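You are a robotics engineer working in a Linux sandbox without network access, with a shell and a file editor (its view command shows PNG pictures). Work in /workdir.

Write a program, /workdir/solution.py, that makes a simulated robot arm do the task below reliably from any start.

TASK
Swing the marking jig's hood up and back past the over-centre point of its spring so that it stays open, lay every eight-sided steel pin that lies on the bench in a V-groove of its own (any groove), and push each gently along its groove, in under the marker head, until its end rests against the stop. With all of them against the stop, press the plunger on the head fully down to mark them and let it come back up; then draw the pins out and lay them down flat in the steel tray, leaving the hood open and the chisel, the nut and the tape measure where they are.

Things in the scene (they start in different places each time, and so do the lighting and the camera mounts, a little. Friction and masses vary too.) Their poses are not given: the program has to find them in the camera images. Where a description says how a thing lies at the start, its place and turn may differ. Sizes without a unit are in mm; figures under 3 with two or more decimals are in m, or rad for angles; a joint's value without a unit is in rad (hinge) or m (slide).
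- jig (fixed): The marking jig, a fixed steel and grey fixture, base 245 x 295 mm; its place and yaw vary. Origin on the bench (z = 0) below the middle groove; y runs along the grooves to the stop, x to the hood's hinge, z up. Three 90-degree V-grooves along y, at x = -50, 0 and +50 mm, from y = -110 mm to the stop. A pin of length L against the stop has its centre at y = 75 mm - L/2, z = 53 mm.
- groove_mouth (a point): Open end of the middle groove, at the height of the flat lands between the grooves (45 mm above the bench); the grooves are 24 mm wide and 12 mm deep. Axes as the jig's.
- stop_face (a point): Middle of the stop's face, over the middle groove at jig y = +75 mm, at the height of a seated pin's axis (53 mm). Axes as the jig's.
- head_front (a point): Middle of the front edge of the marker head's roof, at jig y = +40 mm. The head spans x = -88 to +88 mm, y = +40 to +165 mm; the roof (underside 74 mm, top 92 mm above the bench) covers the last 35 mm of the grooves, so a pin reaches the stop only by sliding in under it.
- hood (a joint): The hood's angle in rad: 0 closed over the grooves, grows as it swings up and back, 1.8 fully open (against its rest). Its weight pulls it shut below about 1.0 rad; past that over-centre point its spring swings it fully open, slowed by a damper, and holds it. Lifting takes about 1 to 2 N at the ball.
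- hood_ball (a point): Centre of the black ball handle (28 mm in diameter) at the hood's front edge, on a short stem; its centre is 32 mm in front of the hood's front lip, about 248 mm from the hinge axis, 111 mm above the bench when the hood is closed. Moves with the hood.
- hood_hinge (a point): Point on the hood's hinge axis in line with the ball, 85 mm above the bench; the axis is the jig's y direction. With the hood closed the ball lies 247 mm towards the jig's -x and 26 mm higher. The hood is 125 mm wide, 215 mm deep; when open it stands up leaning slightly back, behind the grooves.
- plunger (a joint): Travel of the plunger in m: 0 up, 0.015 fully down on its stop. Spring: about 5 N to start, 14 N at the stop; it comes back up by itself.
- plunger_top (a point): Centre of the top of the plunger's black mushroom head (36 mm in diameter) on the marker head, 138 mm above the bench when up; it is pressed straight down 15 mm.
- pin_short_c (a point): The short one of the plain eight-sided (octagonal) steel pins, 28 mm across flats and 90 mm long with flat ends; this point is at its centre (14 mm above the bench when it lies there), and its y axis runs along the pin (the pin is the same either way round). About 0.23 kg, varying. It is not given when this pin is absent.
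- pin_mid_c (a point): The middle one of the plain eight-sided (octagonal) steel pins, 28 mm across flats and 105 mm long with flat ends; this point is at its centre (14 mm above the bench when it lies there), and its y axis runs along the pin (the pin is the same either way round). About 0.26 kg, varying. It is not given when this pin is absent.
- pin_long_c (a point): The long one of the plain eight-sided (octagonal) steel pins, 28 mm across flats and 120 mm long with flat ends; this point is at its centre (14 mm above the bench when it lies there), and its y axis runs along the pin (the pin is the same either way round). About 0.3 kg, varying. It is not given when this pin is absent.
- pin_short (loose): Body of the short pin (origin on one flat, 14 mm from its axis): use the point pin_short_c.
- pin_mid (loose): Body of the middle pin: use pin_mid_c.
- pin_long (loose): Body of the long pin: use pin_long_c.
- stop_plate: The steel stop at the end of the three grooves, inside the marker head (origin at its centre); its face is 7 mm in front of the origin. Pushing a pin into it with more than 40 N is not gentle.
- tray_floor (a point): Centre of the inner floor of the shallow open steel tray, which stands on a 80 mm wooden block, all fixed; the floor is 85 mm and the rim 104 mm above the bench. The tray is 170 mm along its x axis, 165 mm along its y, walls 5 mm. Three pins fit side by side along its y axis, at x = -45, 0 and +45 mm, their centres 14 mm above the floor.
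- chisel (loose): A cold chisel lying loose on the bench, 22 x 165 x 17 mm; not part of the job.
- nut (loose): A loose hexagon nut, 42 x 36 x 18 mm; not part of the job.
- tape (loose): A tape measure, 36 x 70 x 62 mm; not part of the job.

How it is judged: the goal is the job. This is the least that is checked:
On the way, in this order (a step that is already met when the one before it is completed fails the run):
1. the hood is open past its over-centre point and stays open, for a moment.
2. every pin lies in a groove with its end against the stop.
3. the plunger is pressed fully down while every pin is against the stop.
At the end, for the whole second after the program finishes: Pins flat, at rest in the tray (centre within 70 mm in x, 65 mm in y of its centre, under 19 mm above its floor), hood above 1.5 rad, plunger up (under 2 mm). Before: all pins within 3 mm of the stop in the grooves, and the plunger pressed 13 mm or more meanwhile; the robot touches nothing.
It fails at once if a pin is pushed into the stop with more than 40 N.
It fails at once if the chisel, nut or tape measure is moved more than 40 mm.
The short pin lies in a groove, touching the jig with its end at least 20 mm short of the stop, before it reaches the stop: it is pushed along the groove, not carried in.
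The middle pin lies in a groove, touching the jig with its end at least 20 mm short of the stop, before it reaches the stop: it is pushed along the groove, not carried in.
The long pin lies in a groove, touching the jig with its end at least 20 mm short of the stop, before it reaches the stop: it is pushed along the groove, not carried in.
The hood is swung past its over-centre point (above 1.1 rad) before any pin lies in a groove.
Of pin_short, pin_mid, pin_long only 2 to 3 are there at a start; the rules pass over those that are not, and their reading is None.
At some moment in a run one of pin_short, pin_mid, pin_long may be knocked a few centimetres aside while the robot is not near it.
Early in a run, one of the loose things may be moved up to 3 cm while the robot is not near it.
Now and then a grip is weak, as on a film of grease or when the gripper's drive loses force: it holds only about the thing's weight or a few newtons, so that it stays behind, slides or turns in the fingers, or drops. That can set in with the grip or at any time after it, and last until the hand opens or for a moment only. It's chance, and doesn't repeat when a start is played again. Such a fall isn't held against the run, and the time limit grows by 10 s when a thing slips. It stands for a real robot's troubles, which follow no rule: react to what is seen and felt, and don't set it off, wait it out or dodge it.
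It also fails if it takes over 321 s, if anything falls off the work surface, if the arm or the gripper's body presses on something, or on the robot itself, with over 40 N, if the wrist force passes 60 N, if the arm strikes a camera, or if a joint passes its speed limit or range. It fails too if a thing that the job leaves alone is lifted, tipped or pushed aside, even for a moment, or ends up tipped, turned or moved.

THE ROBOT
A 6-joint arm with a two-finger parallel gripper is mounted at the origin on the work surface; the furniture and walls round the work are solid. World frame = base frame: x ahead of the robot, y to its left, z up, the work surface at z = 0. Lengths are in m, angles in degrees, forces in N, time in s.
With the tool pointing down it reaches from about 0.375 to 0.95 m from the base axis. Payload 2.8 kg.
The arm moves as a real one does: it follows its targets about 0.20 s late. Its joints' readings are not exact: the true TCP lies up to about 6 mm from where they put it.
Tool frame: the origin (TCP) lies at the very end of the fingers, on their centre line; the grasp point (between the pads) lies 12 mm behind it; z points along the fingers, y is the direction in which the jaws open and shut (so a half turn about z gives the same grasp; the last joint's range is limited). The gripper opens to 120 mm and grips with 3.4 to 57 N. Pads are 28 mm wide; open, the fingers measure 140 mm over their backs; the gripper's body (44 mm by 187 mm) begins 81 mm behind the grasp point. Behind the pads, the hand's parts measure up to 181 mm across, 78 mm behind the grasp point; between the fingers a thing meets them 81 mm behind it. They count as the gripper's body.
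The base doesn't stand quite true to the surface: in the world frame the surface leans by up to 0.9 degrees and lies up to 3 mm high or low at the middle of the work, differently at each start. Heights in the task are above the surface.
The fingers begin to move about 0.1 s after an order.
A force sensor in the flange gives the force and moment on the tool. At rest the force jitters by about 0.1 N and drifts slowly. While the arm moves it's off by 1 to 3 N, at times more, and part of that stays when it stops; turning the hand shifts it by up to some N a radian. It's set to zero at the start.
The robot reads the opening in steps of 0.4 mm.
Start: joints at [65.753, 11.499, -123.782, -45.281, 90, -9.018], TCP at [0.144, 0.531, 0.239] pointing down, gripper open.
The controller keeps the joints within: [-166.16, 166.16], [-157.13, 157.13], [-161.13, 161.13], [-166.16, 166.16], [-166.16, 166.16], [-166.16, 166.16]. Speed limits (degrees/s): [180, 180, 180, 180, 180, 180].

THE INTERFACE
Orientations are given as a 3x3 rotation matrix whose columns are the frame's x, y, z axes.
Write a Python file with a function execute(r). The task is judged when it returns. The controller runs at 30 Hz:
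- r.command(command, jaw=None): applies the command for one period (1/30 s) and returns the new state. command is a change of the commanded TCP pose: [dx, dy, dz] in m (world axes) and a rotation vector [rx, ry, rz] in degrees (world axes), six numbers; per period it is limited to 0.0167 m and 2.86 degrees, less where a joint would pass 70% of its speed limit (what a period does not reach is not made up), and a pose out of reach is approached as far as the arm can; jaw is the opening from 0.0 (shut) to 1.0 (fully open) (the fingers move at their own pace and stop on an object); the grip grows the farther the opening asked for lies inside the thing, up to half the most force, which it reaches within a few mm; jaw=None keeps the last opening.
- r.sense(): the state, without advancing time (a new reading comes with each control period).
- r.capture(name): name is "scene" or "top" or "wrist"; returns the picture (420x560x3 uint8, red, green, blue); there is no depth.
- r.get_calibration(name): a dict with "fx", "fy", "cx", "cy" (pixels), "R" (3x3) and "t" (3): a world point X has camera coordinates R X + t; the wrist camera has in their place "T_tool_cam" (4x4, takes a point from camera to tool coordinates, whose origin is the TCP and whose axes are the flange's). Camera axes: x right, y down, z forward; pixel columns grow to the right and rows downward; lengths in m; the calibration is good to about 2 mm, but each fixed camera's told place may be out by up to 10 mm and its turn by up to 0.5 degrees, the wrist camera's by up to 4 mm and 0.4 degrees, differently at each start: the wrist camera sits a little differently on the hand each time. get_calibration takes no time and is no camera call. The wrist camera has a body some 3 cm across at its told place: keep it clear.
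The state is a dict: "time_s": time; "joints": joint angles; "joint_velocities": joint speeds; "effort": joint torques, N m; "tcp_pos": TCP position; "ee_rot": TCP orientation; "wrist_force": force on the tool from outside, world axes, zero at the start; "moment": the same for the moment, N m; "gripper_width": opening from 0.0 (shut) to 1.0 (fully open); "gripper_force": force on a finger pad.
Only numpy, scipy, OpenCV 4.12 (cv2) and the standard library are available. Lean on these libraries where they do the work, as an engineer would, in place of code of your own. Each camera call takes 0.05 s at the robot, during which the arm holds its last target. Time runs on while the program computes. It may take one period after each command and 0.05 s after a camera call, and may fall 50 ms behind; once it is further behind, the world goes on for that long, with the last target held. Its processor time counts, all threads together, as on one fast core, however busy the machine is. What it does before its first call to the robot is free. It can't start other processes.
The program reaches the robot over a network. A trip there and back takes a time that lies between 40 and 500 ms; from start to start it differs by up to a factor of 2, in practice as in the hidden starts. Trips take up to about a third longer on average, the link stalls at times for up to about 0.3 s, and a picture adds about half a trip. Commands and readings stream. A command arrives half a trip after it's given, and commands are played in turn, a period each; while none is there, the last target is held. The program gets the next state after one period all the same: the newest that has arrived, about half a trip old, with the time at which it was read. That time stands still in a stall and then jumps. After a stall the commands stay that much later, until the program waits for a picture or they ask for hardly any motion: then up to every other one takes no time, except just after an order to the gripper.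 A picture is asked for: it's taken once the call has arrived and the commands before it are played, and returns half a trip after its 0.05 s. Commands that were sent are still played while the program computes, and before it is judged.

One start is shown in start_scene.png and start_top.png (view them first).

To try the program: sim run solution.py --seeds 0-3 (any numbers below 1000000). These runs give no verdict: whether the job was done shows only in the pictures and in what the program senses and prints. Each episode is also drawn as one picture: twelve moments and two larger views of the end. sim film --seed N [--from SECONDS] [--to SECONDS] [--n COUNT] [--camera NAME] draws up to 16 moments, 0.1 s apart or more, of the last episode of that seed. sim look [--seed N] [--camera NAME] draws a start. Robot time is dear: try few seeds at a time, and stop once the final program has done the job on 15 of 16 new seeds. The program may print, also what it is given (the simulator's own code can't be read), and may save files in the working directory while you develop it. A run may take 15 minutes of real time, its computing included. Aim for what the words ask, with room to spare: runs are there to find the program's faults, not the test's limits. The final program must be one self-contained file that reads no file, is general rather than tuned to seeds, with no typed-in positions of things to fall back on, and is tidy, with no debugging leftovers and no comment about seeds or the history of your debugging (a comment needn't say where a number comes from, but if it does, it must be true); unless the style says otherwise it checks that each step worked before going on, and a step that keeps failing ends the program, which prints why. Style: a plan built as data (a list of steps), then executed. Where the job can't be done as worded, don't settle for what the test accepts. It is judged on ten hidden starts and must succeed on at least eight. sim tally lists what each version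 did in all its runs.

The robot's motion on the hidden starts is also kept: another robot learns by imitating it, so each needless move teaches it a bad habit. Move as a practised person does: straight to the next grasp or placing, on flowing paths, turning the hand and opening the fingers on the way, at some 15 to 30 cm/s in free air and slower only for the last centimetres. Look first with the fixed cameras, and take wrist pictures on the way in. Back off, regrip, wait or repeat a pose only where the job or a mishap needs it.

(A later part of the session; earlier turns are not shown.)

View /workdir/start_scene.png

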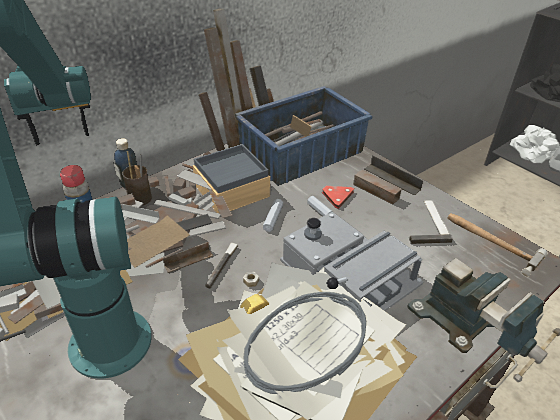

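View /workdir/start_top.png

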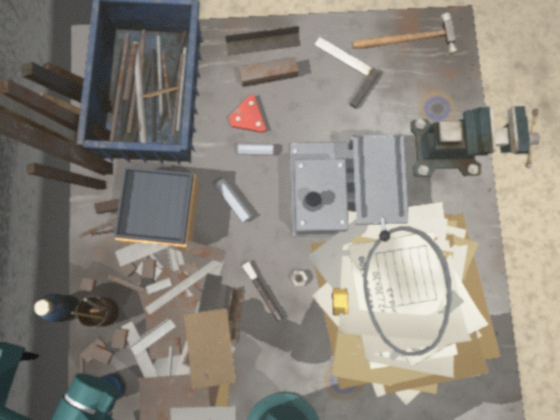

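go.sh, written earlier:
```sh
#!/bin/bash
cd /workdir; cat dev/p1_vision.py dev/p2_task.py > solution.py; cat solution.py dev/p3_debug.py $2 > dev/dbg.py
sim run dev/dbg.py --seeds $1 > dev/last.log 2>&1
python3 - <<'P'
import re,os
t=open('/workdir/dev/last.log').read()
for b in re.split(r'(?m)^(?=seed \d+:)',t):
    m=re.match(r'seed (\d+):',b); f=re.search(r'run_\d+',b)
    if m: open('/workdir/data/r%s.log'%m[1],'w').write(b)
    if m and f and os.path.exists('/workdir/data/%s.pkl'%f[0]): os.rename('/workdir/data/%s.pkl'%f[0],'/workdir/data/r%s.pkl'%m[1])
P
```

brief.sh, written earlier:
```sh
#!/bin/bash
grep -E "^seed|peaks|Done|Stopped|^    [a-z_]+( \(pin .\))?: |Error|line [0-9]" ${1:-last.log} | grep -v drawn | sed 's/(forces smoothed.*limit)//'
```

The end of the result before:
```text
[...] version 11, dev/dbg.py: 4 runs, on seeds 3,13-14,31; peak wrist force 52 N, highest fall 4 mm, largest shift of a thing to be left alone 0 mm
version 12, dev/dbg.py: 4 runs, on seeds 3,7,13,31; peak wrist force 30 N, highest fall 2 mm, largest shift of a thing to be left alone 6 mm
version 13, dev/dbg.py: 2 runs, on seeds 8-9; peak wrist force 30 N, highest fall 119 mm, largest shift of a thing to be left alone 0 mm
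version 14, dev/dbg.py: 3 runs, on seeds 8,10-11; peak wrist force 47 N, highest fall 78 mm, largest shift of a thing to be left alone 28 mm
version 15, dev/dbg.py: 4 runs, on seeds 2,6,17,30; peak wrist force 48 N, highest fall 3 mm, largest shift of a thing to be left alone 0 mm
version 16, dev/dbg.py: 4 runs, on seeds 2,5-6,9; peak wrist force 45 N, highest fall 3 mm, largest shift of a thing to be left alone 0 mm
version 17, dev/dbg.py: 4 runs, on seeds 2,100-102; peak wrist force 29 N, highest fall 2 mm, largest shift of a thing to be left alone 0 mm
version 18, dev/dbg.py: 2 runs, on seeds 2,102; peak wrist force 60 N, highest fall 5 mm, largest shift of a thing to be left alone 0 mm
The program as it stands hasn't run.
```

```bash
cd /workdir/dev; cp p1_vision.py p1.bak; cp p2_task.py p2.bak; cat > e20.py <<'EOF'
from ed import *
# ---- vision: wrapping and docstrings
v('''HOOD_BOXES = mm((-76, -103, 86), (139, 23, 99)), mm((-77, -103, 76), (-71, 23, 94)), mm((-122, -54, 94), (-76, -26, 125))''',
'''HOOD_BOXES = (mm((-76, -103, 86), (139, 23, 99)), mm((-77, -103, 76), (-71, 23, 94)),
              mm((-122, -54, 94), (-76, -26, 125)))''')
v('''        profile = np.mean([cv2.remap(self.channels, np.float32((uv + side * tangent)[:, None] + steps[:, None] * normal[:, None]),
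                                     None, cv2.INTER_LINEAR) for side in (-1.5, 0, 1.5)], 0)
''','''        across = uv[:, None] + steps[:, None] * normal[:, None]
        profile = np.mean([cv2.remap(self.channels, np.float32(across + side * tangent[:, None]), None, cv2.INTER_LINEAR)
                           for side in (-1.5, 0, 1.5)], 0)
'''.replace("np.float32(across + side * tangent[:, None]), None, cv2.INTER_LINEAR)\n                           for side","np.float32(across + side * tangent[:, None]), None,\n                                     cv2.INTER_LINEAR) for side"))
v('''    lift = [c - cv2.blur(cv2.morphologyEx(c, cv2.MORPH_OPEN, np.ones((29, 29))), (9, 9)) for c in (blueness, brightness)]
''','''    bluer, brighter = (channel - cv2.blur(cv2.morphologyEx(channel, cv2.MORPH_OPEN, np.ones((29, 29))), (9, 9))
                       for channel in (blueness, brightness))
''')
v("(lift[0] + 0.03 * np.minimum(lift[1], 0.4) > level)","(bluer + 0.03 * np.minimum(brighter, 0.4) > level)")
v('''        h = np.float32(view.homogeneous(lines + (R @ offset)[:, None] - view.eye))[:, :, None] + steps * direction[:, :, None]
''','''        start = np.float32(view.homogeneous(lines + (R @ offset)[:, None] - view.eye))
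        h = start[:, :, None] + steps * direction[:, :, None]
''')
v('''    areas = np.vstack([np.tile(FLAT_NORMALS * 0.0116 * length / 9, (9, 1)), np.repeat([(-1, 0, 0), (1, 0, 0)], 4, 0) * 160e-6])
''','''    areas = np.vstack([np.tile(FLAT_NORMALS * 0.0116 * length / 9, (9, 1)),
                       np.repeat([(-1, 0, 0), (1, 0, 0)], 4, 0) * 160e-6])
''')
v('''def apply(T, points):
''','''def apply(T, points):
    """Points given in the frame T, in the frame that T is given in."""
''')
v('''def local(T, points):
''','''def local(T, points):
    """Points as seen from the frame T."""
''')
v('''def heading(T):
''','''def heading(T):
    """The direction of a pose's x axis as seen from above, in degrees."""
''')
v('''def hood_angle(view, jig):
''','''def hood_angle(view, jig):
    """The angle (rad) at which the hood's edges match best."""
''')
v('''def lighter(top, left, right):
''','''def lighter(top, left, right):
    """From 0 to 1, how much lighter a top is than both its sides."""
''')
v('''    def channels(self):
''','''    def channels(self):
        """Grey level and tint, in which edges are measured."""
''')
v('''    def homogeneous(self, vectors):
''','''    def homogeneous(self, vectors):
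        """Homogeneous image coordinates of vectors from the camera."""
''')
v('''Lengths are in m unless multiplied by MM; poses are 4x4 matrices in the robot's base frame.''',
  '''Lengths are in m, except those given to mm(), line(), rectangle(), circle() and nudges(), which are in mm.
Poses are 4x4 matrices in the robot's base frame; a box is its low corner and its high corner.''')
v('''"""Distance of points from a box (low corner, high corner), negative inside it."""''','''"""Distance of points from a box, negative inside it."""''')

# ---- arm
t('''FREE_SPEED, TURN_SPEED = 0.26, 65
''','''FREE_SPEED, TURN_SPEED = 0.26, 65  # m/s, degrees/s
''')
t.block('def between(a, b, shares):','class Arm:','''def bearing(T):
    """Roughly the first joint's angle with the hand pointing down at T."""
    x, y = T[:2, 3]
    return np.degrees(np.arctan2(y, x) - np.arcsin(0.087 / np.hypot(x, y)))


def wrist_joint(T):
    """Roughly the last joint's angle with the hand pointing down at T."""
    return wrapped(bearing(T) - heading(T))


def wrapped(degrees):
    return (degrees + 180) % 360 - 180


def swing(a, b):
    """The rotation vector (degrees) from a to b, the long way round if the last joint cannot go the short way."""
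    vector = Rotation.from_matrix(b[:3, :3] @ a[:3, :3].T).as_rotvec(degrees=True)
    yaw = bearing(b) - bearing(a) - (wrist_joint(b) - wrist_joint(a))
    if abs(vector[2]) > 60 and vector[2] * yaw < 0:
        vector *= 1 - 360 / np.linalg.norm(vector)
    return vector


def between(a, b, shares):
    """Poses on the straight way from a to b."""
    shares = np.atleast_1d(shares)[:, None]
    T = np.tile(np.eye(4), (len(shares), 1, 1))
    T[:, :3, :3] = Rotation.from_rotvec(shares * swing(a, b), degrees=True).as_matrix() @ a[:3, :3]
    T[:, :3, 3] = a[:3, 3] + shares * (b[:3, 3] - a[:3, 3])
    return T


def distance(a, b):
    return np.linalg.norm(a[:3, 3] - b[:3, 3])


def angle(a, b):
    return np.linalg.norm(swing(a, b))


''')
t('''    def send(self, T, opening=None):
        swing = Rotation.from_matrix(T[:3, :3] @ self.target[:3, :3].T).as_rotvec(degrees=True)
        jaw = None if opening is None else opening / FULL_OPENING
        self.state = self.robot.command(np.r_[T[:3, 3] - self.target[:3, 3], swing], jaw)
''','''    def send(self, T, opening=None):
        """Makes T the target for one control period."""
        jaw = None if opening is None else opening / FULL_OPENING
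        self.state = self.robot.command(np.r_[T[:3, 3] - self.target[:3, 3], swing(self.target, T)], jaw)
''')
t('''    def wait(self, seconds, until=lambda: False):
''','''    def wait(self, seconds, until=lambda: False):
        """Holds still for at most so long; tells whether the condition came true."""
''')
t('''    def set_opening(self, opening, until, seconds=1.2):
        self.send(self.target, opening)
        return self.wait(seconds, until)
''','''    def set_opening(self, opening, until):
        self.send(self.target, opening)
        return self.wait(1.2, until)
''')
t('''        """Creeps on until the force against the motion passes threshold; gives the TCP there, or None."""
''','''        """Creeps on until the force against the motion passes threshold; gives the TCP there, or None.

        It holds still while the link brings no fresh readings.
        """
''')

# ---- scene
t('''class Pin:
''','''class Pin:
    """What is known of one pin."""

''')
t('''def axis_points(length):
''','''def axis_points(length):
    """Nine points along a pin's axis, from end to end."""
''')
t.block('FINGER_POINTS = ','def hand_points','''FINGER_POINTS = Edges([*(rectangle(-14, 14, 0, 10, z) for z in range(0, -81, -16)),
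                       rectangle(-14, 14, 21, 31, -81)], 0.007).points
BODY_POINTS = np.vstack([Edges([rectangle(-22, 22, -94, 94, -90)], 0.005).points,
                         Edges([line((0, -94, -90), (0, 94, -90)), rectangle(-22, 22, -94, 94, -160)], 0.02).points,
                         box_corners(mm((-22, -94, -90), (22, 94, -125))),
                         surface_points(mm((58, -45, -182), (98, -5, -142)), 0.02)])


''')
t('''    options = np.stack(np.meshgrid(span(44, 4), span(42, 6), span(15, 5), (-30, -15, 0, 15, 30), (0, 1)), -1).reshape(-1, 5)
''','''    options = np.stack(np.meshgrid(span(44, 4), span(42, 6), span(15, 5), span(30, 15), (0, 1)), -1).reshape(-1, 5)
''')
t('''GRASP_OPTIONS = grasp_options()
''','''GRASP_OPTIONS = grasp_options()


def grasp_poses(options, gap):
    """For each option: the hand's pose in the pin's frame, its opening, and how far it reaches below the axis."""
    _, along, aside, lean, pitch, turned = options.T
    openings = np.minimum(2 * (abs(aside) * MM + PIN_RADIUS + gap), FULL_OPENING)
    poses = np.tile(np.eye(4), (len(options), 1, 1))
    poses[:, :3, :3] = turn("zyx", np.c_[180 * turned, pitch, lean]) @ FACE_DOWN[:3, :3]
    lowest_corner = abs(poses[:, 2, 0]) * PAD_HALF_WIDTH + abs(poses[:, 2, 1]) * (openings / 2 + 0.01)
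    depths = np.minimum(TIP_BELOW_AXIS, PIN_RADIUS - 0.003 - lowest_corner)
    poses[:, :3, 3] = np.c_[along * MM, aside * MM, -depths]
    return poses, openings, depths
''')
t.block('        self.pins = [Pin(T) for T in find_plain_pins','# ---------------------------------------------------------------- the steps','''        self.pins = [Pin(T) for T in find_plain_pins(top, self.on_free_bench)]
        self.pins.sort(key=lambda pin: -box_distance(CRATE_BOX, local(self.crate, pin.pose[:3, 3])))
        middles = [top.pixel(top.project(apply(pin.pose, axis_points(0.07)))) for pin in self.pins]
        tints = [top.blueness.take(pixels).max() for pixels in middles]
        self.tint = max(np.mean(tints), 0.045) if tints else 0.06  # how blue the pins look in this light

    # ---- places

    def height(self, point):
        """A point's height above the bench."""
        return local(self.jig, point)[..., 2]

    def at_height(self, point, height):
        """The place at a height above the bench, over or under point."""
        return point + UP * (height - self.height(point))

    def on_free_bench(self, points):
        return ((box_distance(PIN_AREA, points) < 0) & (box_distance(BASE_BOX, local(self.jig, points)) > 0.008)
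                & (box_distance(TRAY_BOX, local(self.tray, points)) > 0.008))

    def scrap_corner(self):
        """The corner of the pins' area that the scrap overhangs."""
        return self.at_height(PIN_AREA[0] + mm(65, 305, 0), PIN_RADIUS)

    def others(self, pin):
        return [other for other in self.pins if other is not pin]

    def groove_of(self, pin):
        """The x of the groove in which the pin lies, or None."""
        x, y, z = local(self.jig, pin.pose[:3, 3])
        groove = GROOVES[abs(GROOVES - x).argmin()]
        aligned = abs(pin.pose[:3, 0] @ self.jig[:3, 1]) > 0.99
        return groove if aligned and abs(groove - x) < 0.006 and abs(z - SEATED_Z) < 0.01 and abs(y) < 0.11 else None

    def free_grooves(self, pin):
        return [x for x in GROOVES if all(self.groove_of(other) != x for other in self.others(pin))]

    def at_stop(self, pin):
        """Whether the pin is known to lie in a groove with its end against the stop."""
        end = local(self.jig, pin.pose[:3, 3])[1] + pin.length / 2
        return pin.known == "exactly" and pin.measured and self.groove_of(pin) is not None and end > STOP_Y - 0.005

    def in_tray(self, pin):
        """Whether the pin is known to lie flat between the tray's walls."""
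        ends = local(self.tray, apply(pin.pose, axis_points(pin.length)[[0, -1]])) - (0, 0, TRAY_FLOOR_Z + PIN_RADIUS)
        return (pin.known == "exactly" and abs(ends[:, :2]).max() < 0.082
                and abs(ends[:, 2].mean()) < 0.006 and np.ptp(ends[:, 2]) < 0.012)

    # ---- room for the hand

    def solids(self, pins=()):
        """The (pose, box) of everything fixed, and of the given pins, each as two crossed boxes."""
        hood = hood_pose(self.jig, self.hood)
        return [*((self.jig, box) for box in (BASE_BOX, BLOCK_BOX, ROOF_BOX, *HEAD_WALLS, PLUNGER_BOX, HINGE_BOX)),
                *((hood, box) for box in HOOD_BOXES), *((self.tray, box) for box in TRAY_SOLIDS),
                (self.crate, CRATE_BOX),
                *((pin.pose, pin.box * shape) for pin in pins if pin.known != "held"
                  for shape in ((1, 1, 0.55), (1, 0.55, 1)))]

    def gaps(self, poses, points, pins=()):
        """For each pose, the distance (up to 30 mm) of each point that it carries from the nearest solid."""
        cloud = points.reshape(-1, 3)
        world, extent = apply_each(poses, points), apply_each(poses, box_corners((cloud.min(0), cloud.max(0))))
        gaps = np.full(world.shape[:2], 0.03)
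        for T, (low, high) in self.solids(pins):
            corners = local(T, extent)
            near = ((corners.max(1) > low - 0.03) & (corners.min(1) < high + 0.03)).all(1)
            if near.any():
                gaps[near] = np.minimum(gaps[near], box_distance((low, high), local(T, world[near])))
        return gaps

    def room(self, poses, points, pins=()):
        """For each pose, the least of its gaps."""
        return self.gaps(poses, points, pins).min(1)

    def raised(self, T, opening, margin=0.015):
        """T, lifted as far as it takes for the hand to have room."""
        poses = nudges(z=range(0, 150, 5)) @ T
        return poses[np.argmax(np.minimum(self.room(poses, hand_points(opening)), margin))]

    def simple_ways(self, start, goal):
        """Ways to goal through two points of the straight line, lifted or moved aside; the shortest first."""
        straight = between(start, goal, np.linspace(0, 1, 21))
        options = np.array(list(product((0, 3, 6, 10), (11, 14, 17, 20), (0, 0.13, 0.17, 0.22, 0.3), range(4))))
        knots, heights, sides = straight[options[:, :2].astype(int)], options[:, 2:3], options[:, 3:].astype(int)
        swerves = mm((0, 0, 0), (-50, 0, 0), (0, 70, 0), (0, 160, 0)) @ self.jig[:3, :3].T
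        knots[..., :3, 3] += np.maximum(heights - self.height(knots[..., :3, 3]), 0)[..., None] * UP + swerves[sides]
        ways = np.array([[start, *pair, goal] for pair in knots])
        lengths = np.linalg.norm(np.diff(ways[..., :3, 3], axis=1), axis=2).sum(1)
        return ways[np.unique(lengths.round(5), return_index=True)[1]]

    def route(self, start, goal, opening, held=None):
        """Waypoints on the shortest simple way from start to goal that leaves room."""
        points = hand_points(opening)
        if held:
            points = np.vstack([points, apply(held.grip, surface_points(held.box, 0.03))])
        wanted = min(0.02, self.room(np.array([start, goal]), points).min() - 0.002)
        for margin, way in product((wanted, min(wanted, wanted / 3)), self.simple_ways(start, goal)):
            legs = (between(a, b, np.linspace(0, 1, int(distance(a, b) / 0.025) + 3)) for a, b in zip(way, way[1:]))
            if all(self.room(leg, points).min() >= margin for leg in legs):
                return [Waypoint(T) for T in way[1:]]
        raise Mishap("there is no clear way for the hand")

    # ---- reading pictures

    def on_bench(self, view, T):
        """A pin's pose, moved along the line of sight: the bench tells its height better than one picture does."""
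        return along_sight(view, T, [0.65 * (PIN_RADIUS - self.height(T[:3, 3])) / MM])[0]

    def resting(self, pin):
        """A test of the poses in which pin could lie: clear of other things, and borne at both halves.

        Poses along a groove are left to find_pins_in_grooves, since an empty groove looks much like a pin.
        """
        def possible(poses, length):
            axis, centres = axis_points(length), poses[:, :3, 3]
            x, y, z = local(self.jig, apply_each(poses, axis)).transpose(2, 0, 1)
            gaps = np.minimum(self.gaps(poses, axis, self.others(pin)) - PIN_RADIUS, (z - PIN_RADIUS) / 2)
            along_groove = (abs(x[..., None] - GROOVES).max(1).min(1) < 0.011) & (y[:, 4] < ROOF_Y) & (z[:, 4] < 0.09)
            borne = np.maximum(gaps[:, :4].min(1), gaps[:, 5:].min(1)) < 0.005
            at_tray = box_distance(TRAY_BOX, local(self.tray, centres)) < 0.02
            return (gaps.min(1) > -0.006) & borne & ~along_groove & (at_tray | (box_distance(WORK_AREA, centres) < 0))
        return possible

    def only(self, view, pin):
        """The view without the other pins, and without the grooves' mouths, which look like pins' ends."""
        return view.without([apply(self.jig, box_corners(MOUTH_BOX)),
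                             *(other.corners for other in self.others(pin) if other.placed)])

    def covered_pin(self, views, pin, lengths):
        """The best sighting under the scrap of a pin that is none of the others."""
        bodies = [apply(other.pose, box_corners(other.box * (1.15, 1.3, 1.3))) for other in self.others(pin)]
        bodies += [apply(frame, surface_points(box, 0.03))
                   for frame, box in ((self.tray, TRAY_BOX), (self.jig, BASE_BOX), (self.jig, HEAD_BOX))]
        views = [view.without(bodies) for view in views]
        guesses = (pose(self.scrap_corner(), self.jig[:3, :3])
                   @ nudges(range(-70, 140, 14), range(-92, 95, 14), yaw=range(0, 180, 20)))
        return find_covered_pin(views, guesses[self.on_free_bench(guesses[:, :3, 3])], lengths, self.tint)

    def stray_pins(self, top, pin):
        """The places where the top picture shows a pin that none of the others accounts for."""
        poses = [self.jig @ np.linalg.inv(self.jig_from_above) @ T for T in find_plain_pins(top, lambda point: True)]
        return [T[:3, 3] for T in poses if all(distance(T, other.pose) > 0.025 for other in self.others(pin))
                and self.resting(pin)(T[None], pin.length)[0]][:2]

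    def sight_again(self, view, pin):
        """A sighting of a pin where it was left or, if that is clearly better, where a knock has put it."""
        view, length = self.only(view, pin), pin.length
        near, spread = pin.pose @ nudges(span(6, 2), span(4, 2)), (3, 2, 2, 0.3, 1, 2)

        def round_about(height):
            centre = self.at_height(pin.pose[:3, 3], height)
            return find_pins([view], centre, 0.07, [length], self.resting(pin), count=3, fallen=True)

        if self.groove_of(pin) is None:
            here = best_sighting([view], length, near, spread, bare_score)
            moved = round_about(TRAY_RIM_Z) if here.score < SURE else []
        else:
            here = best_sighting([view.without([apply(self.jig, box_corners(ROOF_BOX))])], length, near, spread)
            moved = find_pins_in_grooves(view, self.jig, self.free_grooves(pin), [length]) if here.score < SEEN else []
            if here.score < GLIMPSED:
                moved += [s for height in mm(64, 98) for s in round_about(height) if s.score > SEEN]
        return max([here, *(s for s in moved if s.score > max(LIKELY, here.score + 0.15))], key=by_score)

    def follow_in_tray(self, view, pin):
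        """Brings the pose of a pin that was laid in the tray up to date."""
        score, T, _ = self.sight_again(view, pin)
        if score < LIKELY - 0.1:
            pin.known = "lost"
        elif distance(T, pin.pose) > 0.008:
            pin.pose = T

    # ---- choosing grips and places

    def facing(self, pin, hand):
        """The pin's pose, turned end for end if that saves the wrist some turning on the way to a groove."""
        def turning(T):
            to_groove = abs(wrapped(heading(T) - heading(self.jig) + 90))
            return abs(wrist_joint(T) - wrist_joint(hand)) + 1.5 * to_groove + 1000 * (abs(wrist_joint(T)) > 155)

        return min(pin.pose @ nudges(yaw=(0, 180)), key=turning)

    def options_for(self, pin, facing):
        """The grips worth trying. In a groove only a plain one, in front of the roof, will do."""
        _, along, aside, lean, pitch, turned = GRASP_OPTIONS.T
        allowed = (abs(along) * MM < pin.length / 2 - 0.012) & ((turned == 0) | (abs(wrist_joint(facing)) > 25))
        if self.groove_of(pin) is not None:
            front = local(self.jig, apply(facing, np.outer(along, (MM, 0, 0))))[:, 1] + PAD_HALF_WIDTH
            allowed &= (aside == 0) & (lean == 0) & (pitch == 0) & (turned == 0) & (front < ROOF_Y - 9 * MM)
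        return GRASP_OPTIONS[allowed][:4000]

    def rate_grasps(self, pin, facing, options):
        """For each option: its cost among the things round the pin, the hand's pose and its opening."""
        on_bench = self.height(pin.pose[:3, 3]) < 0.022
        gap = 0.022 if pin.known == "covered" else 0.007 if on_bench else 0.0035 if pin.unloaded else 0.005
        poses, openings, depths = grasp_poses(options, gap)
        poses, aside = facing @ poses, options[:, 2]
        room = self.room(poses, hand_points(openings), self.others(pin))
        flanks = (axis_points(pin.length)[:, None] + mm((0, -14, -6), (0, 14, -6))).reshape(-1, 3)
        cannot_slide = (aside != 0) & (self.room(facing @ nudges(y=aside), flanks, self.others(pin)) < 0.003)
        costs = options[:, 0] + np.where((room < 0) | (depths < 0.003) | cannot_slide, np.inf, 0)
        if self.groove_of(pin) is None:
            costs += 8 * np.maximum(7 - room / MM, 0)
        for miss in pin.misses:
            costs += 30 * (abs(local(miss, poses[:, :3, 3])[:, 0]) < 0.022) * (distance(miss, facing) < 0.06)
        if pin.view and on_bench and pin.known == "exactly":
            costs += 80 * np.maximum(clutter(pin.view, poses, openings, facing) - 0.15, 0)
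        return costs, poses, openings

    def plan_grasp(self, pin, hand):
        """The hand's pose and opening for the easiest grip that has room, also above it; None if there is none."""
        facing, least, best = self.facing(pin, hand), np.inf, None
        for batch in np.split(self.options_for(pin, facing), [1, 20, *range(100, 4000, 150)]):
            if not len(batch) or batch[0, 0] > least:
                break
            for cost, T, opening in sorted(zip(*self.rate_grasps(pin, facing, batch)), key=itemgetter(0)):
                if cost < least and self.room(nudges(z=(80, 160)) @ T, hand_points(opening)).min() > 0:
                    least, best = cost, (T, opening)
        return best

    def standoff(self, grasp, opening):
        """A sideways shift that keeps the hand well off the crate's rim on the way down to a grasp and up again."""
        points = local(self.crate, apply(grasp, hand_points(opening)))
        gaps = box_distance(CRATE_BOX, points)
        nearest = points[gaps.argmin()]
        away = self.crate[:3, :2] @ (nearest - np.clip(nearest, *CRATE_BOX))[:2]
        return away / (np.linalg.norm(away) + 1e-9) * max(0.016 - gaps.min(), 0)

    def place_in_tray(self, pin, opening):
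        """The first place, side by side with the others, that has room for pin and fingers; and whether one has."""
        yaw = min((-180, -90, 0, 90), key=lambda a: abs(heading(self.tray) + a - heading(self.jig) + 90))
        across = (*((45, -45, 0) if len(self.pins) > 2 else (28, -28)), *span(60, 4))
        places = self.tray @ pose(rotation=turn("z", yaw)) @ nudges(y=across, z=[(TRAY_FLOOR_Z + PIN_RADIUS) / MM])
        room = self.room(places, surface_points(pin.box * (1, 1, 0), 0.01), self.others(pin))
        both = np.minimum(room, self.room(places @ pin.hand_for(np.eye(4)), hand_points(opening), self.others(pin)))
        roomy = both.max() > 0.001
        return places[np.minimum(both, 0.002).argmax() if roomy else room.argmax()], roomy


def clutter(view, poses, openings, pin_pose):
    """For each pose, how much of the ground that a finger lands on or sweeps is not bare bench."""
    across = np.outer(openings / 2 + 0.014, np.linspace(0, 1, 24))
    strip = (across[:, :, None, None] * (0, 1, 0) + mm(*product(span(16, 8), [0], [-4]))).reshape(len(poses), -1, 3)
    widths = []
    for side in (1, -1):
        ground = apply_each(poses, strip * (1, side, 1))
        pixel = view.pixel(view.project(ground))
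        counted = abs(local(pin_pose, ground)[..., 1]) > PIN_RADIUS + 0.008
        odd = view.not_bench.take(pixel) * view.clear.take(pixel)
        widths.append((odd * counted).mean(1) * across[:, -1])
    return np.minimum(np.maximum(*widths) / 0.013, 1)


''')
v("from operator import attrgetter","from operator import attrgetter, itemgetter")

# ---- steps
t('''the next move begins with them
''','''the next move begins with them
        self.hood_tried = False
''')
t('''    def leave_upwards(self, height, first=()):
''','''    def leave_upwards(self, height, first=()):
        """Has the next move begin with the waypoints in first, and then rise to a height above the bench."""
''')
t.block('    def recover(self):','    # ---- the hood','''    def draw_out(self, pin):
        """The waypoint that draws the held pin out from under the marker head's roof, if it is there."""
        jig, hand = self.scene.jig, self.arm.target
        centre = local(jig, (hand @ pin.grip)[:3, 3])
        way = centre[1] + pin.length / 2 - ROOF_Y + 0.012
        if box_distance(BLOCK_BOX, centre) < 0.02 and way > 0:
            return [Waypoint(shifted(hand, jig[:3, :3] @ (0, -way, 0.0015)), 0.08)]
        return []

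    def recover(self):
        """After a mishap: lets go of nothing that is still held, and plans to leave upwards."""
        arm = self.arm
        arm.wait(0.4)
        held = next((pin for pin in self.scene.pins if pin.known == "held"), None)
        if held:
            held.pose = arm.hand @ held.grip
            if not arm.holding:
                held.known, held = "lost", None
        if not held and 20 * MM < arm.opening < NARROW - MM:
            arm.set_opening(NARROW, lambda: arm.opening > NARROW - 3 * MM)
        if not self.departure:
            self.leave_upwards(0.15, self.draw_out(held) if held else ())

''')
t('''        if self.departure:
            arm.wait(1.0)
''','''        if self.hood_tried:
            arm.wait(1.0)
''')
t('''        scene.hood = 0.0
        arc =''','''        scene.hood, self.hood_tried = 0.0, True
        arc =''')
t('''    def lengths_for(self, pin):
        if pin.measured:
            return [pin.length]
        return [length for length in PIN_LENGTHS if not any(p.measured and p.length == length for p in self.scene.others(pin))]

    def seen_lengths(self, pin):
''','''    def lengths_for(self, pin):
        """The lengths that the pin may have, going only by what the stop has measured."""
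        taken = [other.length for other in self.scene.others(pin) if other.measured]
        return [pin.length] if pin.measured else [length for length in PIN_LENGTHS if length not in taken]

    def seen_lengths(self, pin):
        """The lengths that the pin may have, going by the pictures as well."""
''')
t('''        places = [scrap, scene.tray[:3, 3], *apply(scene.jig, mm((0, 280, 0), (0, 0, 0), (-150, 170, 0), (200, 150, 0)))]
''','''        round_jig = apply(scene.jig, mm((0, 280, 0), (0, 0, 0), (-150, 170, 0), (200, 150, 0)))
        places = [scrap, scene.tray[:3, 3], *round_jig]
''')
t('''                sightings += find_pins([view], scene.at_height(place, height), 0.17, lengths, scene.resting(pin), fallen=True)
        for score, pin.pose, pin.length in pin.untried(sightings)[:3]:
            if score > IN_GROOVE if scene.groove_of(pin) is not None else score > LIKELY and self.look_closely(pin, view):
                pin.known = "exactly"
                return True
''','''                centre = scene.at_height(place, height)
                sightings += find_pins([view], centre, 0.17, lengths, scene.resting(pin), fallen=True)
        for score, pin.pose, pin.length in pin.untried(sightings)[:3]:
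            if scene.groove_of(pin) is None:
                if score > LIKELY and self.look_closely(pin, view):
                    return True
            elif score > IN_GROOVE:
                pin.known = "exactly"
                return True
''')
t('''        """Looks at a pin from above its grasp, since it may have been knocked; tells whether it is there."""
''','''        """Looks at a pin from above its grasp, since it may have been knocked; tells whether it is there.

        An earlier view, in which a fallen pin was first sighted, must agree with the new one.
        """
''')
t('''        propped = bool(earlier) and scene.room(pin.pose[None], axis_points(pin.length), scene.others(pin))[0] < 0.022
''','''        propped = earlier and scene.room(pin.pose[None], axis_points(pin.length), scene.others(pin))[0] < 0.022
''')
t("scene.resting(pin), 3, propped)","scene.resting(pin), count=3, fallen=propped)")
t('''        height = local(scene.jig, pin.pose[:3, 3])[2]
''','')
t('''        under_roof = local(scene.jig, centre)[1] + pin.length / 2 - ROOF_Y + 0.012
        if on_block and under_roof > 0:
            first = Waypoint(shifted(grasp, scene.jig[:3, :3] @ (0, -under_roof, 0.0015)), 0.08)
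        else:
            first = Waypoint(shifted(standoff, 0.025 * UP), 0.15)
        self.leave_upwards(max(0.09, height + 0.055), [first])
''','''        self.leave_upwards(max(0.09, scene.height(centre) + 0.055),
                           self.draw_out(pin) or [Waypoint(shifted(standoff, 0.025 * UP), 0.15)])
''')
t('''        arm.follow([Waypoint(shifted(top, (depth + PLUNGER_TRAVEL - 0.0025) * down), 0.025)], force_limit=20, blend=0.25)
''','''        nearly_down = shifted(top, (depth + PLUNGER_TRAVEL - 0.0025) * down)
        arm.follow([Waypoint(nearly_down, 0.025)], force_limit=20, blend=0.25)
''')
t('''        self.lay(pin, place, -PIN_RADIUS, opening, wary=not (roomy and all(map(scene.in_tray, laid))))
        pin.unloaded = True
''','''        pin.unloaded = True
        self.lay(pin, place, -PIN_RADIUS, opening, wary=not (roomy and all(map(scene.in_tray, laid))))
''')
t('''def steps_for(pin, actions, unless):
''','''def steps_for(pin, actions, unless):
    """A run of steps for one pin; a mishap in any of them leads back to the first."""
''')
t('''def build_plan(pins_in_sight):
''','''def build_plan(pins_in_sight):
    """The whole job as a list of steps."""
''')
t('''def execute(r):
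''','''def execute(r):
    """Builds the plan and works through it."""
''')
EOF
python3 e20.py && cat p1_vision.py p2_task.py > ../solution.py; awk 'length>120{print FILENAME":"FNR": "length}' ../solution.py; python3 -m pyflakes ../solution.py 2>&1 | head; cd ..; python3 -c "import solution"; wc -l solution.py
```

```text
../solution.py:1409: 121
1701 solution.py
```

```bash
cd /workdir/dev; sed -n 1409p ../solution.py; python3 - <<'EOF'
from ed import *
t('''            if sightings and sightings[0].score > (LIKELY if earlier else SEEN):''','''            if sightings and sightings[0].score > (LIKELY if earlier else SEEN):''')
EOF
grep -n "yaw = -90 if\|self.travel(scene.raised(hand_at(scene.jig, (x" p2_task.py
```

```text
            sightings = find_pins([*earlier, view], centre, radius, lengths, scene.resting(pin), count=3, fallen=propped)
707:        yaw = -90 if y < ROOF_Y else np.clip(heading(self.arm.target) - heading(scene.jig), -110, 20)
708:        self.travel(scene.raised(hand_at(scene.jig, (x, y, 0.2), yaw) @ pose(mm(-30, 25, 0)), 0.11), 0.11)
```

```bash
cd /workdir/dev; python3 - <<'EOF'
from ed import *
t('''            sightings = find_pins([*earlier, view], centre, radius, lengths, scene.resting(pin), count=3, fallen=propped)''','''            sightings = find_pins([*earlier, view], centre, radius, lengths, scene.resting(pin),
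                                  count=3, fallen=propped)''')
EOF
./go.sh 2,3; ./brief.sh; cat ../data/r2.log
```

```text
seed 2: ran (107.34 s, 2.72 s of it while the program computed)
  peaks : {'wrist_N': 29.0, 'joint_speed': 0.43}
    check_tray: a pin does not lie flat in the tray.
    Done: 3 pins marked and laid in the tray.
seed 3: ran (95.78 s, 3.11 s of it while the program computed)
  peaks : {'wrist_N': 30.79, 'joint_speed': 0.3}
    Done: 3 pins marked and laid in the tray.
seed 2: ran (107.34 s, 2.72 s of it while the program computed)
  peaks (forces smoothed over 0.04 s; joint_speed as a share of its limit): {'wrist_N': 29.0, 'joint_speed': 0.43}
  printed:
    run_770693735098
       0.0   align SHUT_JIG [ 572.5 -194.5    0.     0.    -0.    -7.4] 0.74 cpu 0.43
       0.0   align TRAY [530.8 316.9  -0.   -0.   -0.   -8.1] 0.70 cpu 0.04
       0.0   align CRATE [662.  220.5   0.    0.   -0.   -3.9] 0.85 cpu 0.03
       0.0 init 2 cpu 1.02
       4.7   align SHUT_JIG [ 558.8 -197.4   -6.5    0.7    0.4   -7.2] 0.76 cpu 0.16
       4.7 survey_jig done
      10.2   hood 1.38
      10.2 open_hood done
      14.3   pins 2 0.53 [379.8 212.2  13.8   0.3  -0.7  90.8] 105 cpu 0.40
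      14.3 find_covered_pins done
      14.3   grasp (array([ -8.,   0.,  -5.,   0.,   0., 180.]), np.float64(0.072)) cpu 0.01
      18.1 take done
      21.3     held 0.79
      21.3   grip [-7.6  0.1 -6.   0.3 -0.5 -0.3]
      21.3   align OPEN_JIG [ 558.8 -195.7   -4.2    0.7    0.3   -7.1] 0.58 cpu 0.03
      23.9   feel [-49.9 -53.4  46.3] [-4.7  1.9  4.9]
      24.2 lay_in_groove done
      27.9   feel [-49.6 -58.1  50.1] [-3.4 -7.3 -1.1]
      27.9 push_to_stop done
      27.9   grasp (array([  0.,   0.,  -5.,  -5.,   0., 180.]), np.float64(0.042)) cpu 0.01
      30.6   pins 1 0.86 [572.   51.8  13.6   0.    0.1 173.8] 90 cpu 0.17
      30.6   grasp (array([ -0.,  -0.,  -5.,   0.,   0., 180.]), np.float64(0.042)) cpu 0.00
      32.9 take done
      32.9   route 3 cpu 0.11
      35.7     held 0.82
      35.7   grip [-0.9  0.1 -3.8  0.7 -0.7  0. ]
      35.7   align OPEN_JIG [ 559.4 -195.7   -4.     0.7    0.2   -7.2] 0.55 cpu 0.03
      38.3   feel [ 49.8 -17.3  48.2] [-7.4  2.6  5.9]
      38.6 lay_in_groove done
      42.0   feel [ 50.2 -28.7  50. ] [-3.7 -7.2 -1.3]
      42.0 push_to_stop done
      42.0   grasp (array([  0.,  -0.,  -5.,   0.,   0., 180.]), np.float64(0.042)) cpu 0.01
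      42.0   route 3 cpu 0.12
      44.8   align CRATE [646.5 215.8  -1.7   0.7   0.4  -3.6] 0.26 cpu 0.11
      44.8   pins 1 0.76 [652.  120.4  12.5   0.   -0.1 119. ] 105 cpu 0.02
      44.8   grasp (array([ -0.,   0.,  -5.,   0.,   0., 180.]), np.float64(0.042)) cpu 0.00
      47.0 take done
      47.0   route 3 cpu 0.15
      49.7     held 0.78
      49.7   grip [-0.5 -0.1 -4.2  0.4 -0.7 -0. ]
      49.7   align OPEN_JIG [ 559.2 -195.5   -4.6    0.8   -0.1   -7.5] 0.53 cpu 0.03
      52.1   feel [  0.2 -24.7  48.8] [-6.7  3.1  5.8]
      52.4 lay_in_groove done
      55.9   feel [  0.2 -43.5  49.9] [-3.  -7.  -0.3]
      55.9 push_to_stop done
      57.5   again 0.78 [ 0.4 -0.9  0.4  0.   0.1  0.3] cpu 0.16
      57.5   again 0.77 [ 0.5 -1.8  0.2 -0.   0.5  0.5] cpu 0.06
      57.5   pins 1 0.48 [ 560.7 -174.6   48.7    0.2    0.8  -97.4] 105 cpu 0.06
      57.5   again 0.48 [ 0.7 -1.3 -0.  -0.  -0.   0.5] cpu 0.13
      57.5 check_grooves done
      60.0   feel [-19.4 124.7 136.3] [-5.6  1.6  4.7]
      62.6   feel [-19.2 124.6 121.4] [-16.3   4.8  20.8]
      62.7 mark done
      62.7   grasp (array([ 0.,  0., -5.,  0.,  0., -0.]), np.float64(0.038)) cpu 0.01
      65.6 take done
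      65.6   route 3 cpu 0.10
      69.4     held 0.78
      69.4   grip [ 1.4  0.  -6.1 -0.3 -0.2 -0.2]
      69.4   align TRAY [522.2 315.4  -0.9   0.6   0.3  -7.7] 0.80 cpu 0.05
      71.8   feel ('tray', array([46.8,  1.8, 94.1])) [-3.   1.   2.5]
      72.1 lay_in_tray done
      74.9   again 0.78 [ 2.7 -0.  -0.3 -0.   0.3  0.4] cpu 0.12
      74.9   grasp (array([16.,  0., -5., -0.,  0.,  0.]), np.float64(0.038)) cpu 0.00
      77.2 take done
      77.2   route 3 cpu 0.11
      81.0     held 0.73
      81.0   grip [-14.3  -0.1  -5.8   0.8  -0.2  -0.1]
      81.0   pins 1 0.76 [541.9 325.1 108.1  -0.2  -9.8  81.9] 120; 0.40 [598.  279.8 112.3   0.4  -1.9  82.9] 120 cpu 0.30
      81.0   again 0.76 [-13.4 -27.2  10.   -0.5  -9.1 179.6] cpu 0.31
      86.0   feel ('tray', array([-43.8, -14.2,  94.9])) [-4.  -0.2  4.8]
      86.3 lay_in_tray done
    check_tray: a pin does not lie flat in the tray.
      87.0   grasp (array([ -0.,  -0.,  -5.,   0.,   0., 180.]), np.float64(0.035)) cpu 0.00
      89.2 take done
      90.5     held 0.38
      90.5     held 0.44
      90.5     held 0.71
      90.5   grip [ 0.1  0.   3.4 -1.  12.6  0.3]
      90.5   again 0.93 [-0.7  2.3  0.7 -0.1  0.1  0.1] cpu 0.00
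      92.5   feel ('tray', array([ 46.3,  -0.3, 104.9])) [-3.4  0.2  3.5]
      92.8 lay_in_tray done
      95.6   again 0.78 [ 2.1 -0.1 -0.2 -0.   0.6  0.4] cpu 0.08
      95.6   grasp (array([ 8.,  0., -5.,  0.,  0., -0.]), np.float64(0.038)) cpu 0.01
      97.8 take done
      97.8   route 3 cpu 0.16
     101.7     held 0.74
     101.7   grip [-7.9 -0.  -4.   0.9  0.7 -0.1]
     101.7   again 0.77 [-1.8  1.9  1.1 -0.   0.2 -1.3] cpu 0.01
     101.7   again 0.74 [-1.7  1.5  0.3  0.   0.3  0.2] cpu 0.01
     103.9   feel ('tray', array([ 1.3, -7.7, 96.1])) [-3.   0.1  3.2]
     104.2 lay_in_tray done
     105.4   again 0.74 [-1.4  2.8  1.7  0.   0.4 -1.3] cpu 0.07
     105.4   again 0.87 [-1.2  3.   1.7 -0.   0.3  0.2] cpu 0.07
     105.4   again 0.91 [-0.7  2.   1.8 -0.   0.4 -0.1] cpu 0.07
     105.4   hood 1.8
     105.4 inspect done
    Done: 3 pins marked and laid in the tray.
```

```bash
cd /workdir; ls -t pics | head -5; sim tally | tail -3
```

```text
film_109_3.png
film_109_2.png
z.png
a.png
film_107_102.png
version 18, dev/dbg.py: 2 runs, on seeds 2,102; peak wrist force 60 N, highest fall 5 mm, largest shift of a thing to be left alone 0 mm
version 19, dev/dbg.py: 2 runs, on seeds 2-3; peak wrist force 31 N, highest fall 4 mm, largest shift of a thing to be left alone 0 mm
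The program as it stands hasn't run.
```

View /workdir/pics/film_109_2.png

View /workdir/pics/film_109_3.png

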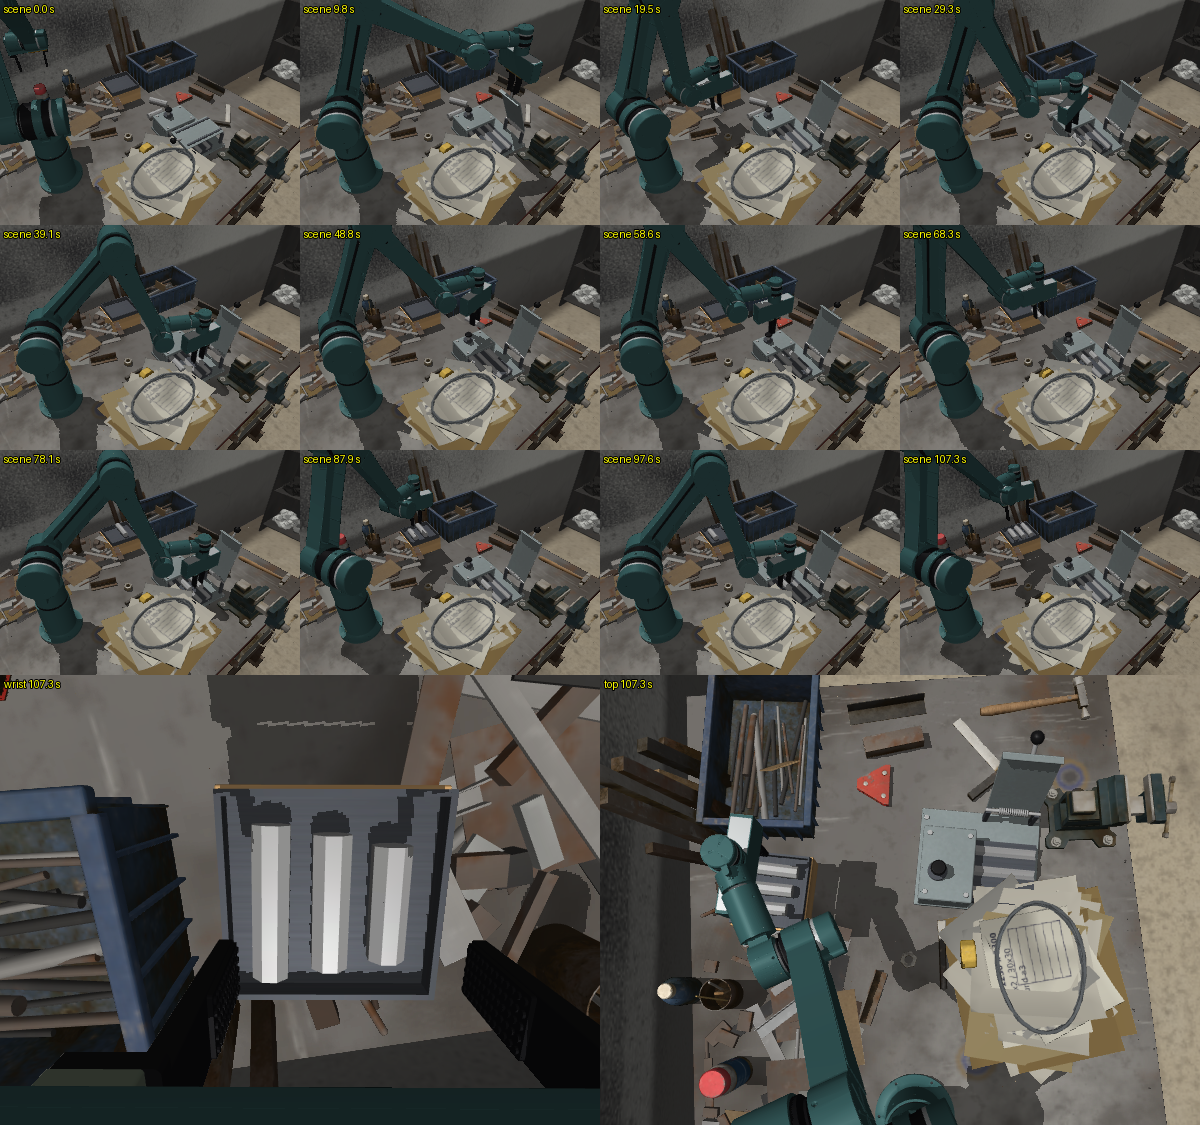

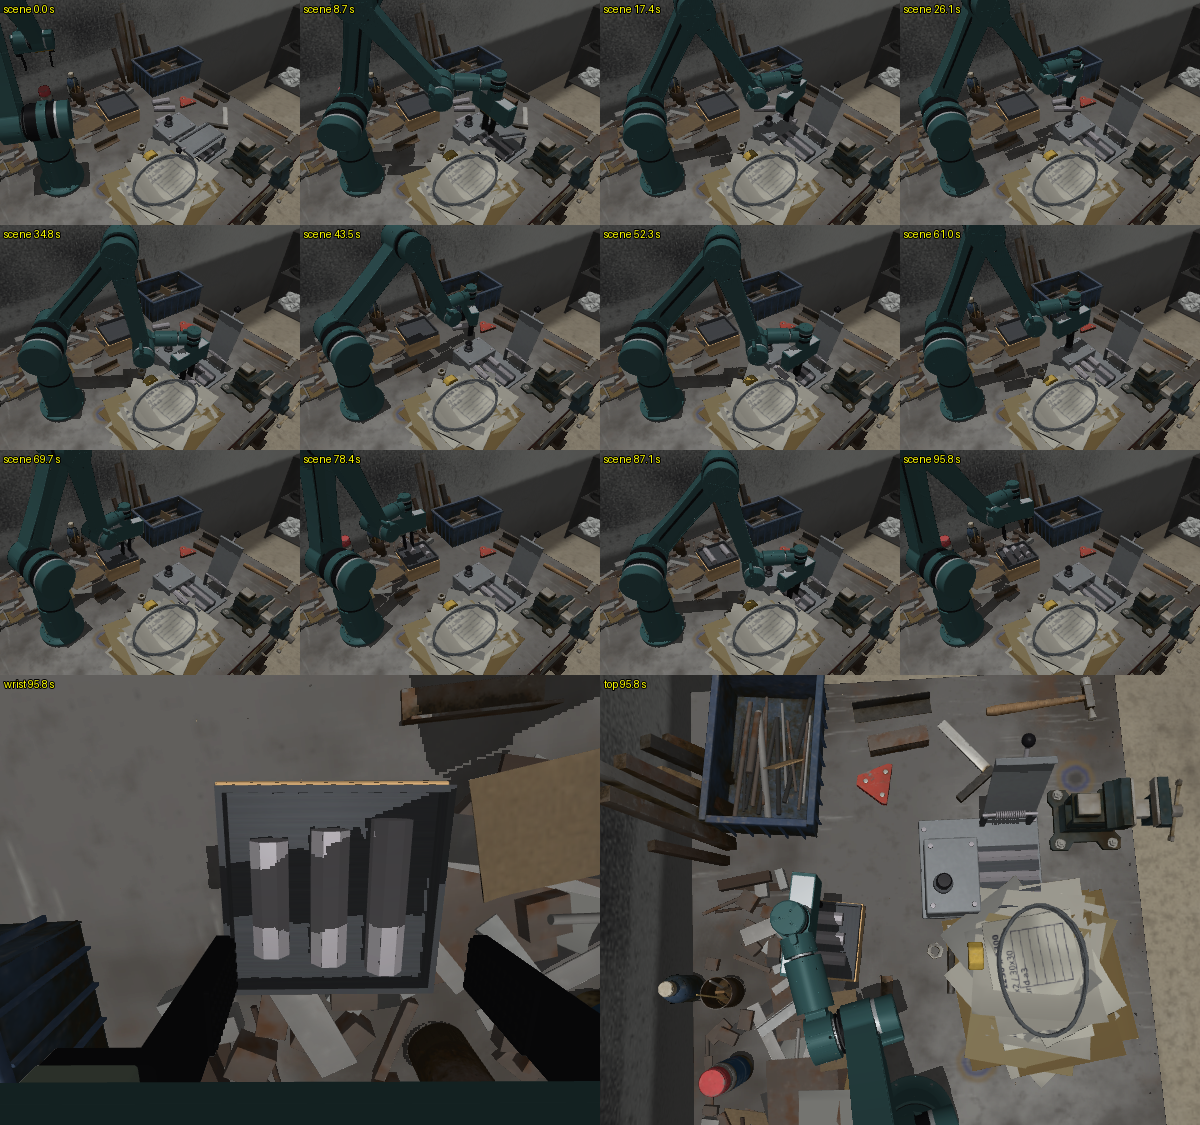

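```bash
cd /workdir/dev; ./go.sh 103-106; ./brief.sh; sim tally | tail -2; grep -E "pins [12] |init" last.log | cut -c1-150
```

```text
seed 103: ran (85.32 s, 2.54 s of it while the program computed)
  peaks : {'wrist_N': 26.07, 'joint_speed': 0.37}
    check_grooves: a pin is no longer against the stop.
    Done: 2 pins marked and laid in the tray.
seed 104: ran (77.42 s, 2.15 s of it while the program computed)
  peaks : {'wrist_N': 29.47, 'joint_speed': 0.42}
    Done: 2 pins marked and laid in the tray.
seed 105: ran (74.11 s, 1.77 s of it while the program computed)
  peaks : {'wrist_N': 28.79, 'joint_speed': 0.45}
    Done: 2 pins marked and laid in the tray.
seed 106: ran (80.33 s, 2.72 s of it while the program computed)
  peaks : {'wrist_N': 29.24, 'joint_speed': 0.59}
    lay_in_groove (pin 1): it slipped from the fingers.
    Done: 2 pins marked and laid in the tray.
version 19, dev/dbg.py: 6 runs, on seeds 2-3,103-106; peak wrist force 31 N, highest fall 4 mm, largest shift of a thing to be left alone 0 mm
The program as it stands hasn't run.
       0.0 init 2 cpu 0.74
      13.9   pins 2 0.00 [325.1  86.2  11.3   0.6   0.2   6. ] 90 cpu 0.04
      16.3   pins 1 0.89 [451.4 102.2   9.6   0.   -0.   85.9] 105; 0.24 [422.7 124.3   5.2  -0.   -0.  171.4] 90 cpu 0.23
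      29.9   pins 1 0.89 [586.4  87.3   6.9   0.1  -0.1 106.9] 90 cpu 0.12
      42.1   pins 1 0.73 [ 562.  -170.8   48.1   -0.2    0.4  -83.9] 105; 0.29 [ 516.3 -207.3   48.    -0.     0.4  -83.9] 105 cpu 0.07
      43.2   pins 1 0.65 [ 563.3 -172.7   48.    -0.2    0.4  -84. ] 105; 0.22 [ 516.6 -203.1   48.    -0.3    0.4  -83.9] 105 cpu 0.07
      43.2   pins 1 0.57 [ 607.5 -221.9   64.6   -2.1   -9.3  102.3] 105; 0.41 [ 544.1 -185.4   58.5    7.6   -1.    96.1] 105 cpu 0.33
      43.2   pins 1 0.25 [ 604.9 -183.5   78.8   -1.5  -22.2   94. ] 105; 0.22 [ 517.8 -161.8   87.5    0.9  -41.4   96.3] 105 cpu 0.19
      56.0   pins 1 0.66 [ 560.3 -149.7   50.4    0.1    0.5  -84.1] 105; 0.32 [ 516.6 -207.6   49.9   -0.1    0.5  -84.2] 105 cpu 0.07
      56.0   pins 1 0.40 [ 620.3 -230.1   49.7    0.2    0.5  -84.1] 90; 0.29 [ 514.  -181.7   50.1   -0.1    0.5  -84.2] 90 cpu 0.07
       0.0 init 2 cpu 0.72
      14.8   pins 2 0.00 [320.8 240.5  13.7   0.5   0.7  -6.4] 90 cpu 0.03
      17.0   pins 1 0.81 [422.1 111.1   7.2   0.1   0.  111.3] 90 cpu 0.11
      32.4   pins 1 0.81 [635.  109.9   5.9   0.   -0.   24. ] 120 cpu 0.03
      46.5   pins 1 0.55 [ 535.1 -160.    48.7   -0.6    0.7  -96.6] 120; 0.34 [ 578.1 -201.3   47.9   -0.3    0.7  -96.6] 120 cpu 0.07
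      64.5   pins 1 0.56 [ 530.1 -200.    48.2   -1.1    0.7  -96.7] 120; 0.34 [ 577.  -227.4   47.9   -0.6    0.7  -96.7] 120 cpu 0.17
      70.7   pins 1 0.68 [523.6 299.1  96.4   0.2  -4.4  89. ] 90; 0.36 [584.8 267.7 113.3   1.    2.5  87.4] 90 cpu 0.19
       0.0 init 2 cpu 0.90
      14.5   pins 2 0.00 [329.3  92.8  15.6   0.2   0.7   0.2] 90 cpu 0.04
      16.4   pins 1 0.86 [694.4  74.8   7.    0.   -0.  168.3] 120 cpu 0.11
      31.1   pins 1 0.67 [530.3 146.3  14.2   0.    0.   37.6] 90; 0.38 [539.2  33.1  18.5  -0.   -0.  175.6] 105 cpu 0.13
      45.1   pins 1 0.63 [ 517.2 -137.    55.8   -0.1    0.2  -90. ] 120; 0.41 [ 567.4 -215.2   55.1   -0.3    0.2  -90. ] 120 cpu 0.07
       0.0 init 2 cpu 0.77
      14.4   pins 2 0.00 [327.7  93.8  14.3   1.2  -0.1  -0.8] 90 cpu 0.04
      16.3   pins 1 0.84 [472.8 116.2  17.3   0.1  -0.  157.6] 90 cpu 0.13
      21.4   pins 1 0.99 [466.3 106.1  12.8   0.3  -3.1 157.5] 90; 0.40 [335.3 222.4  17.1   1.6   1.1 124.3] 90 cpu 0.74
      23.2   pins 2 0.94 [466.6 106.2  12.1   0.1  -0.2 157.7] 90 cpu 0.21
      37.2   pins 1 0.76 [692.3 123.3  14.1   0.1  -0.   72.2] 120 cpu 0.04
      51.0   pins 1 0.62 [ 643.9 -272.5   49.6    0.2    1.   -90.8] 90; 0.18 [ 593.2 -229.1   50.3    0.2    1.   -90.8] 90 cpu 0.36
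      51.0   pins 1 0.61 [ 544.7 -195.1   50.5   -0.3    1.   -90.8] 120; 0.18 [ 593.2 -243.9   50.     0.1    1.   -90.7] 120 cpu 0.07
      74.5   pins 1 0.91 [604.9 296.6  99.3   0.2  -0.8  82.5] 90; 0.44 [542.9 263.5 100.9   3.   -3.5  84.4] 90 cpu 0.16
```

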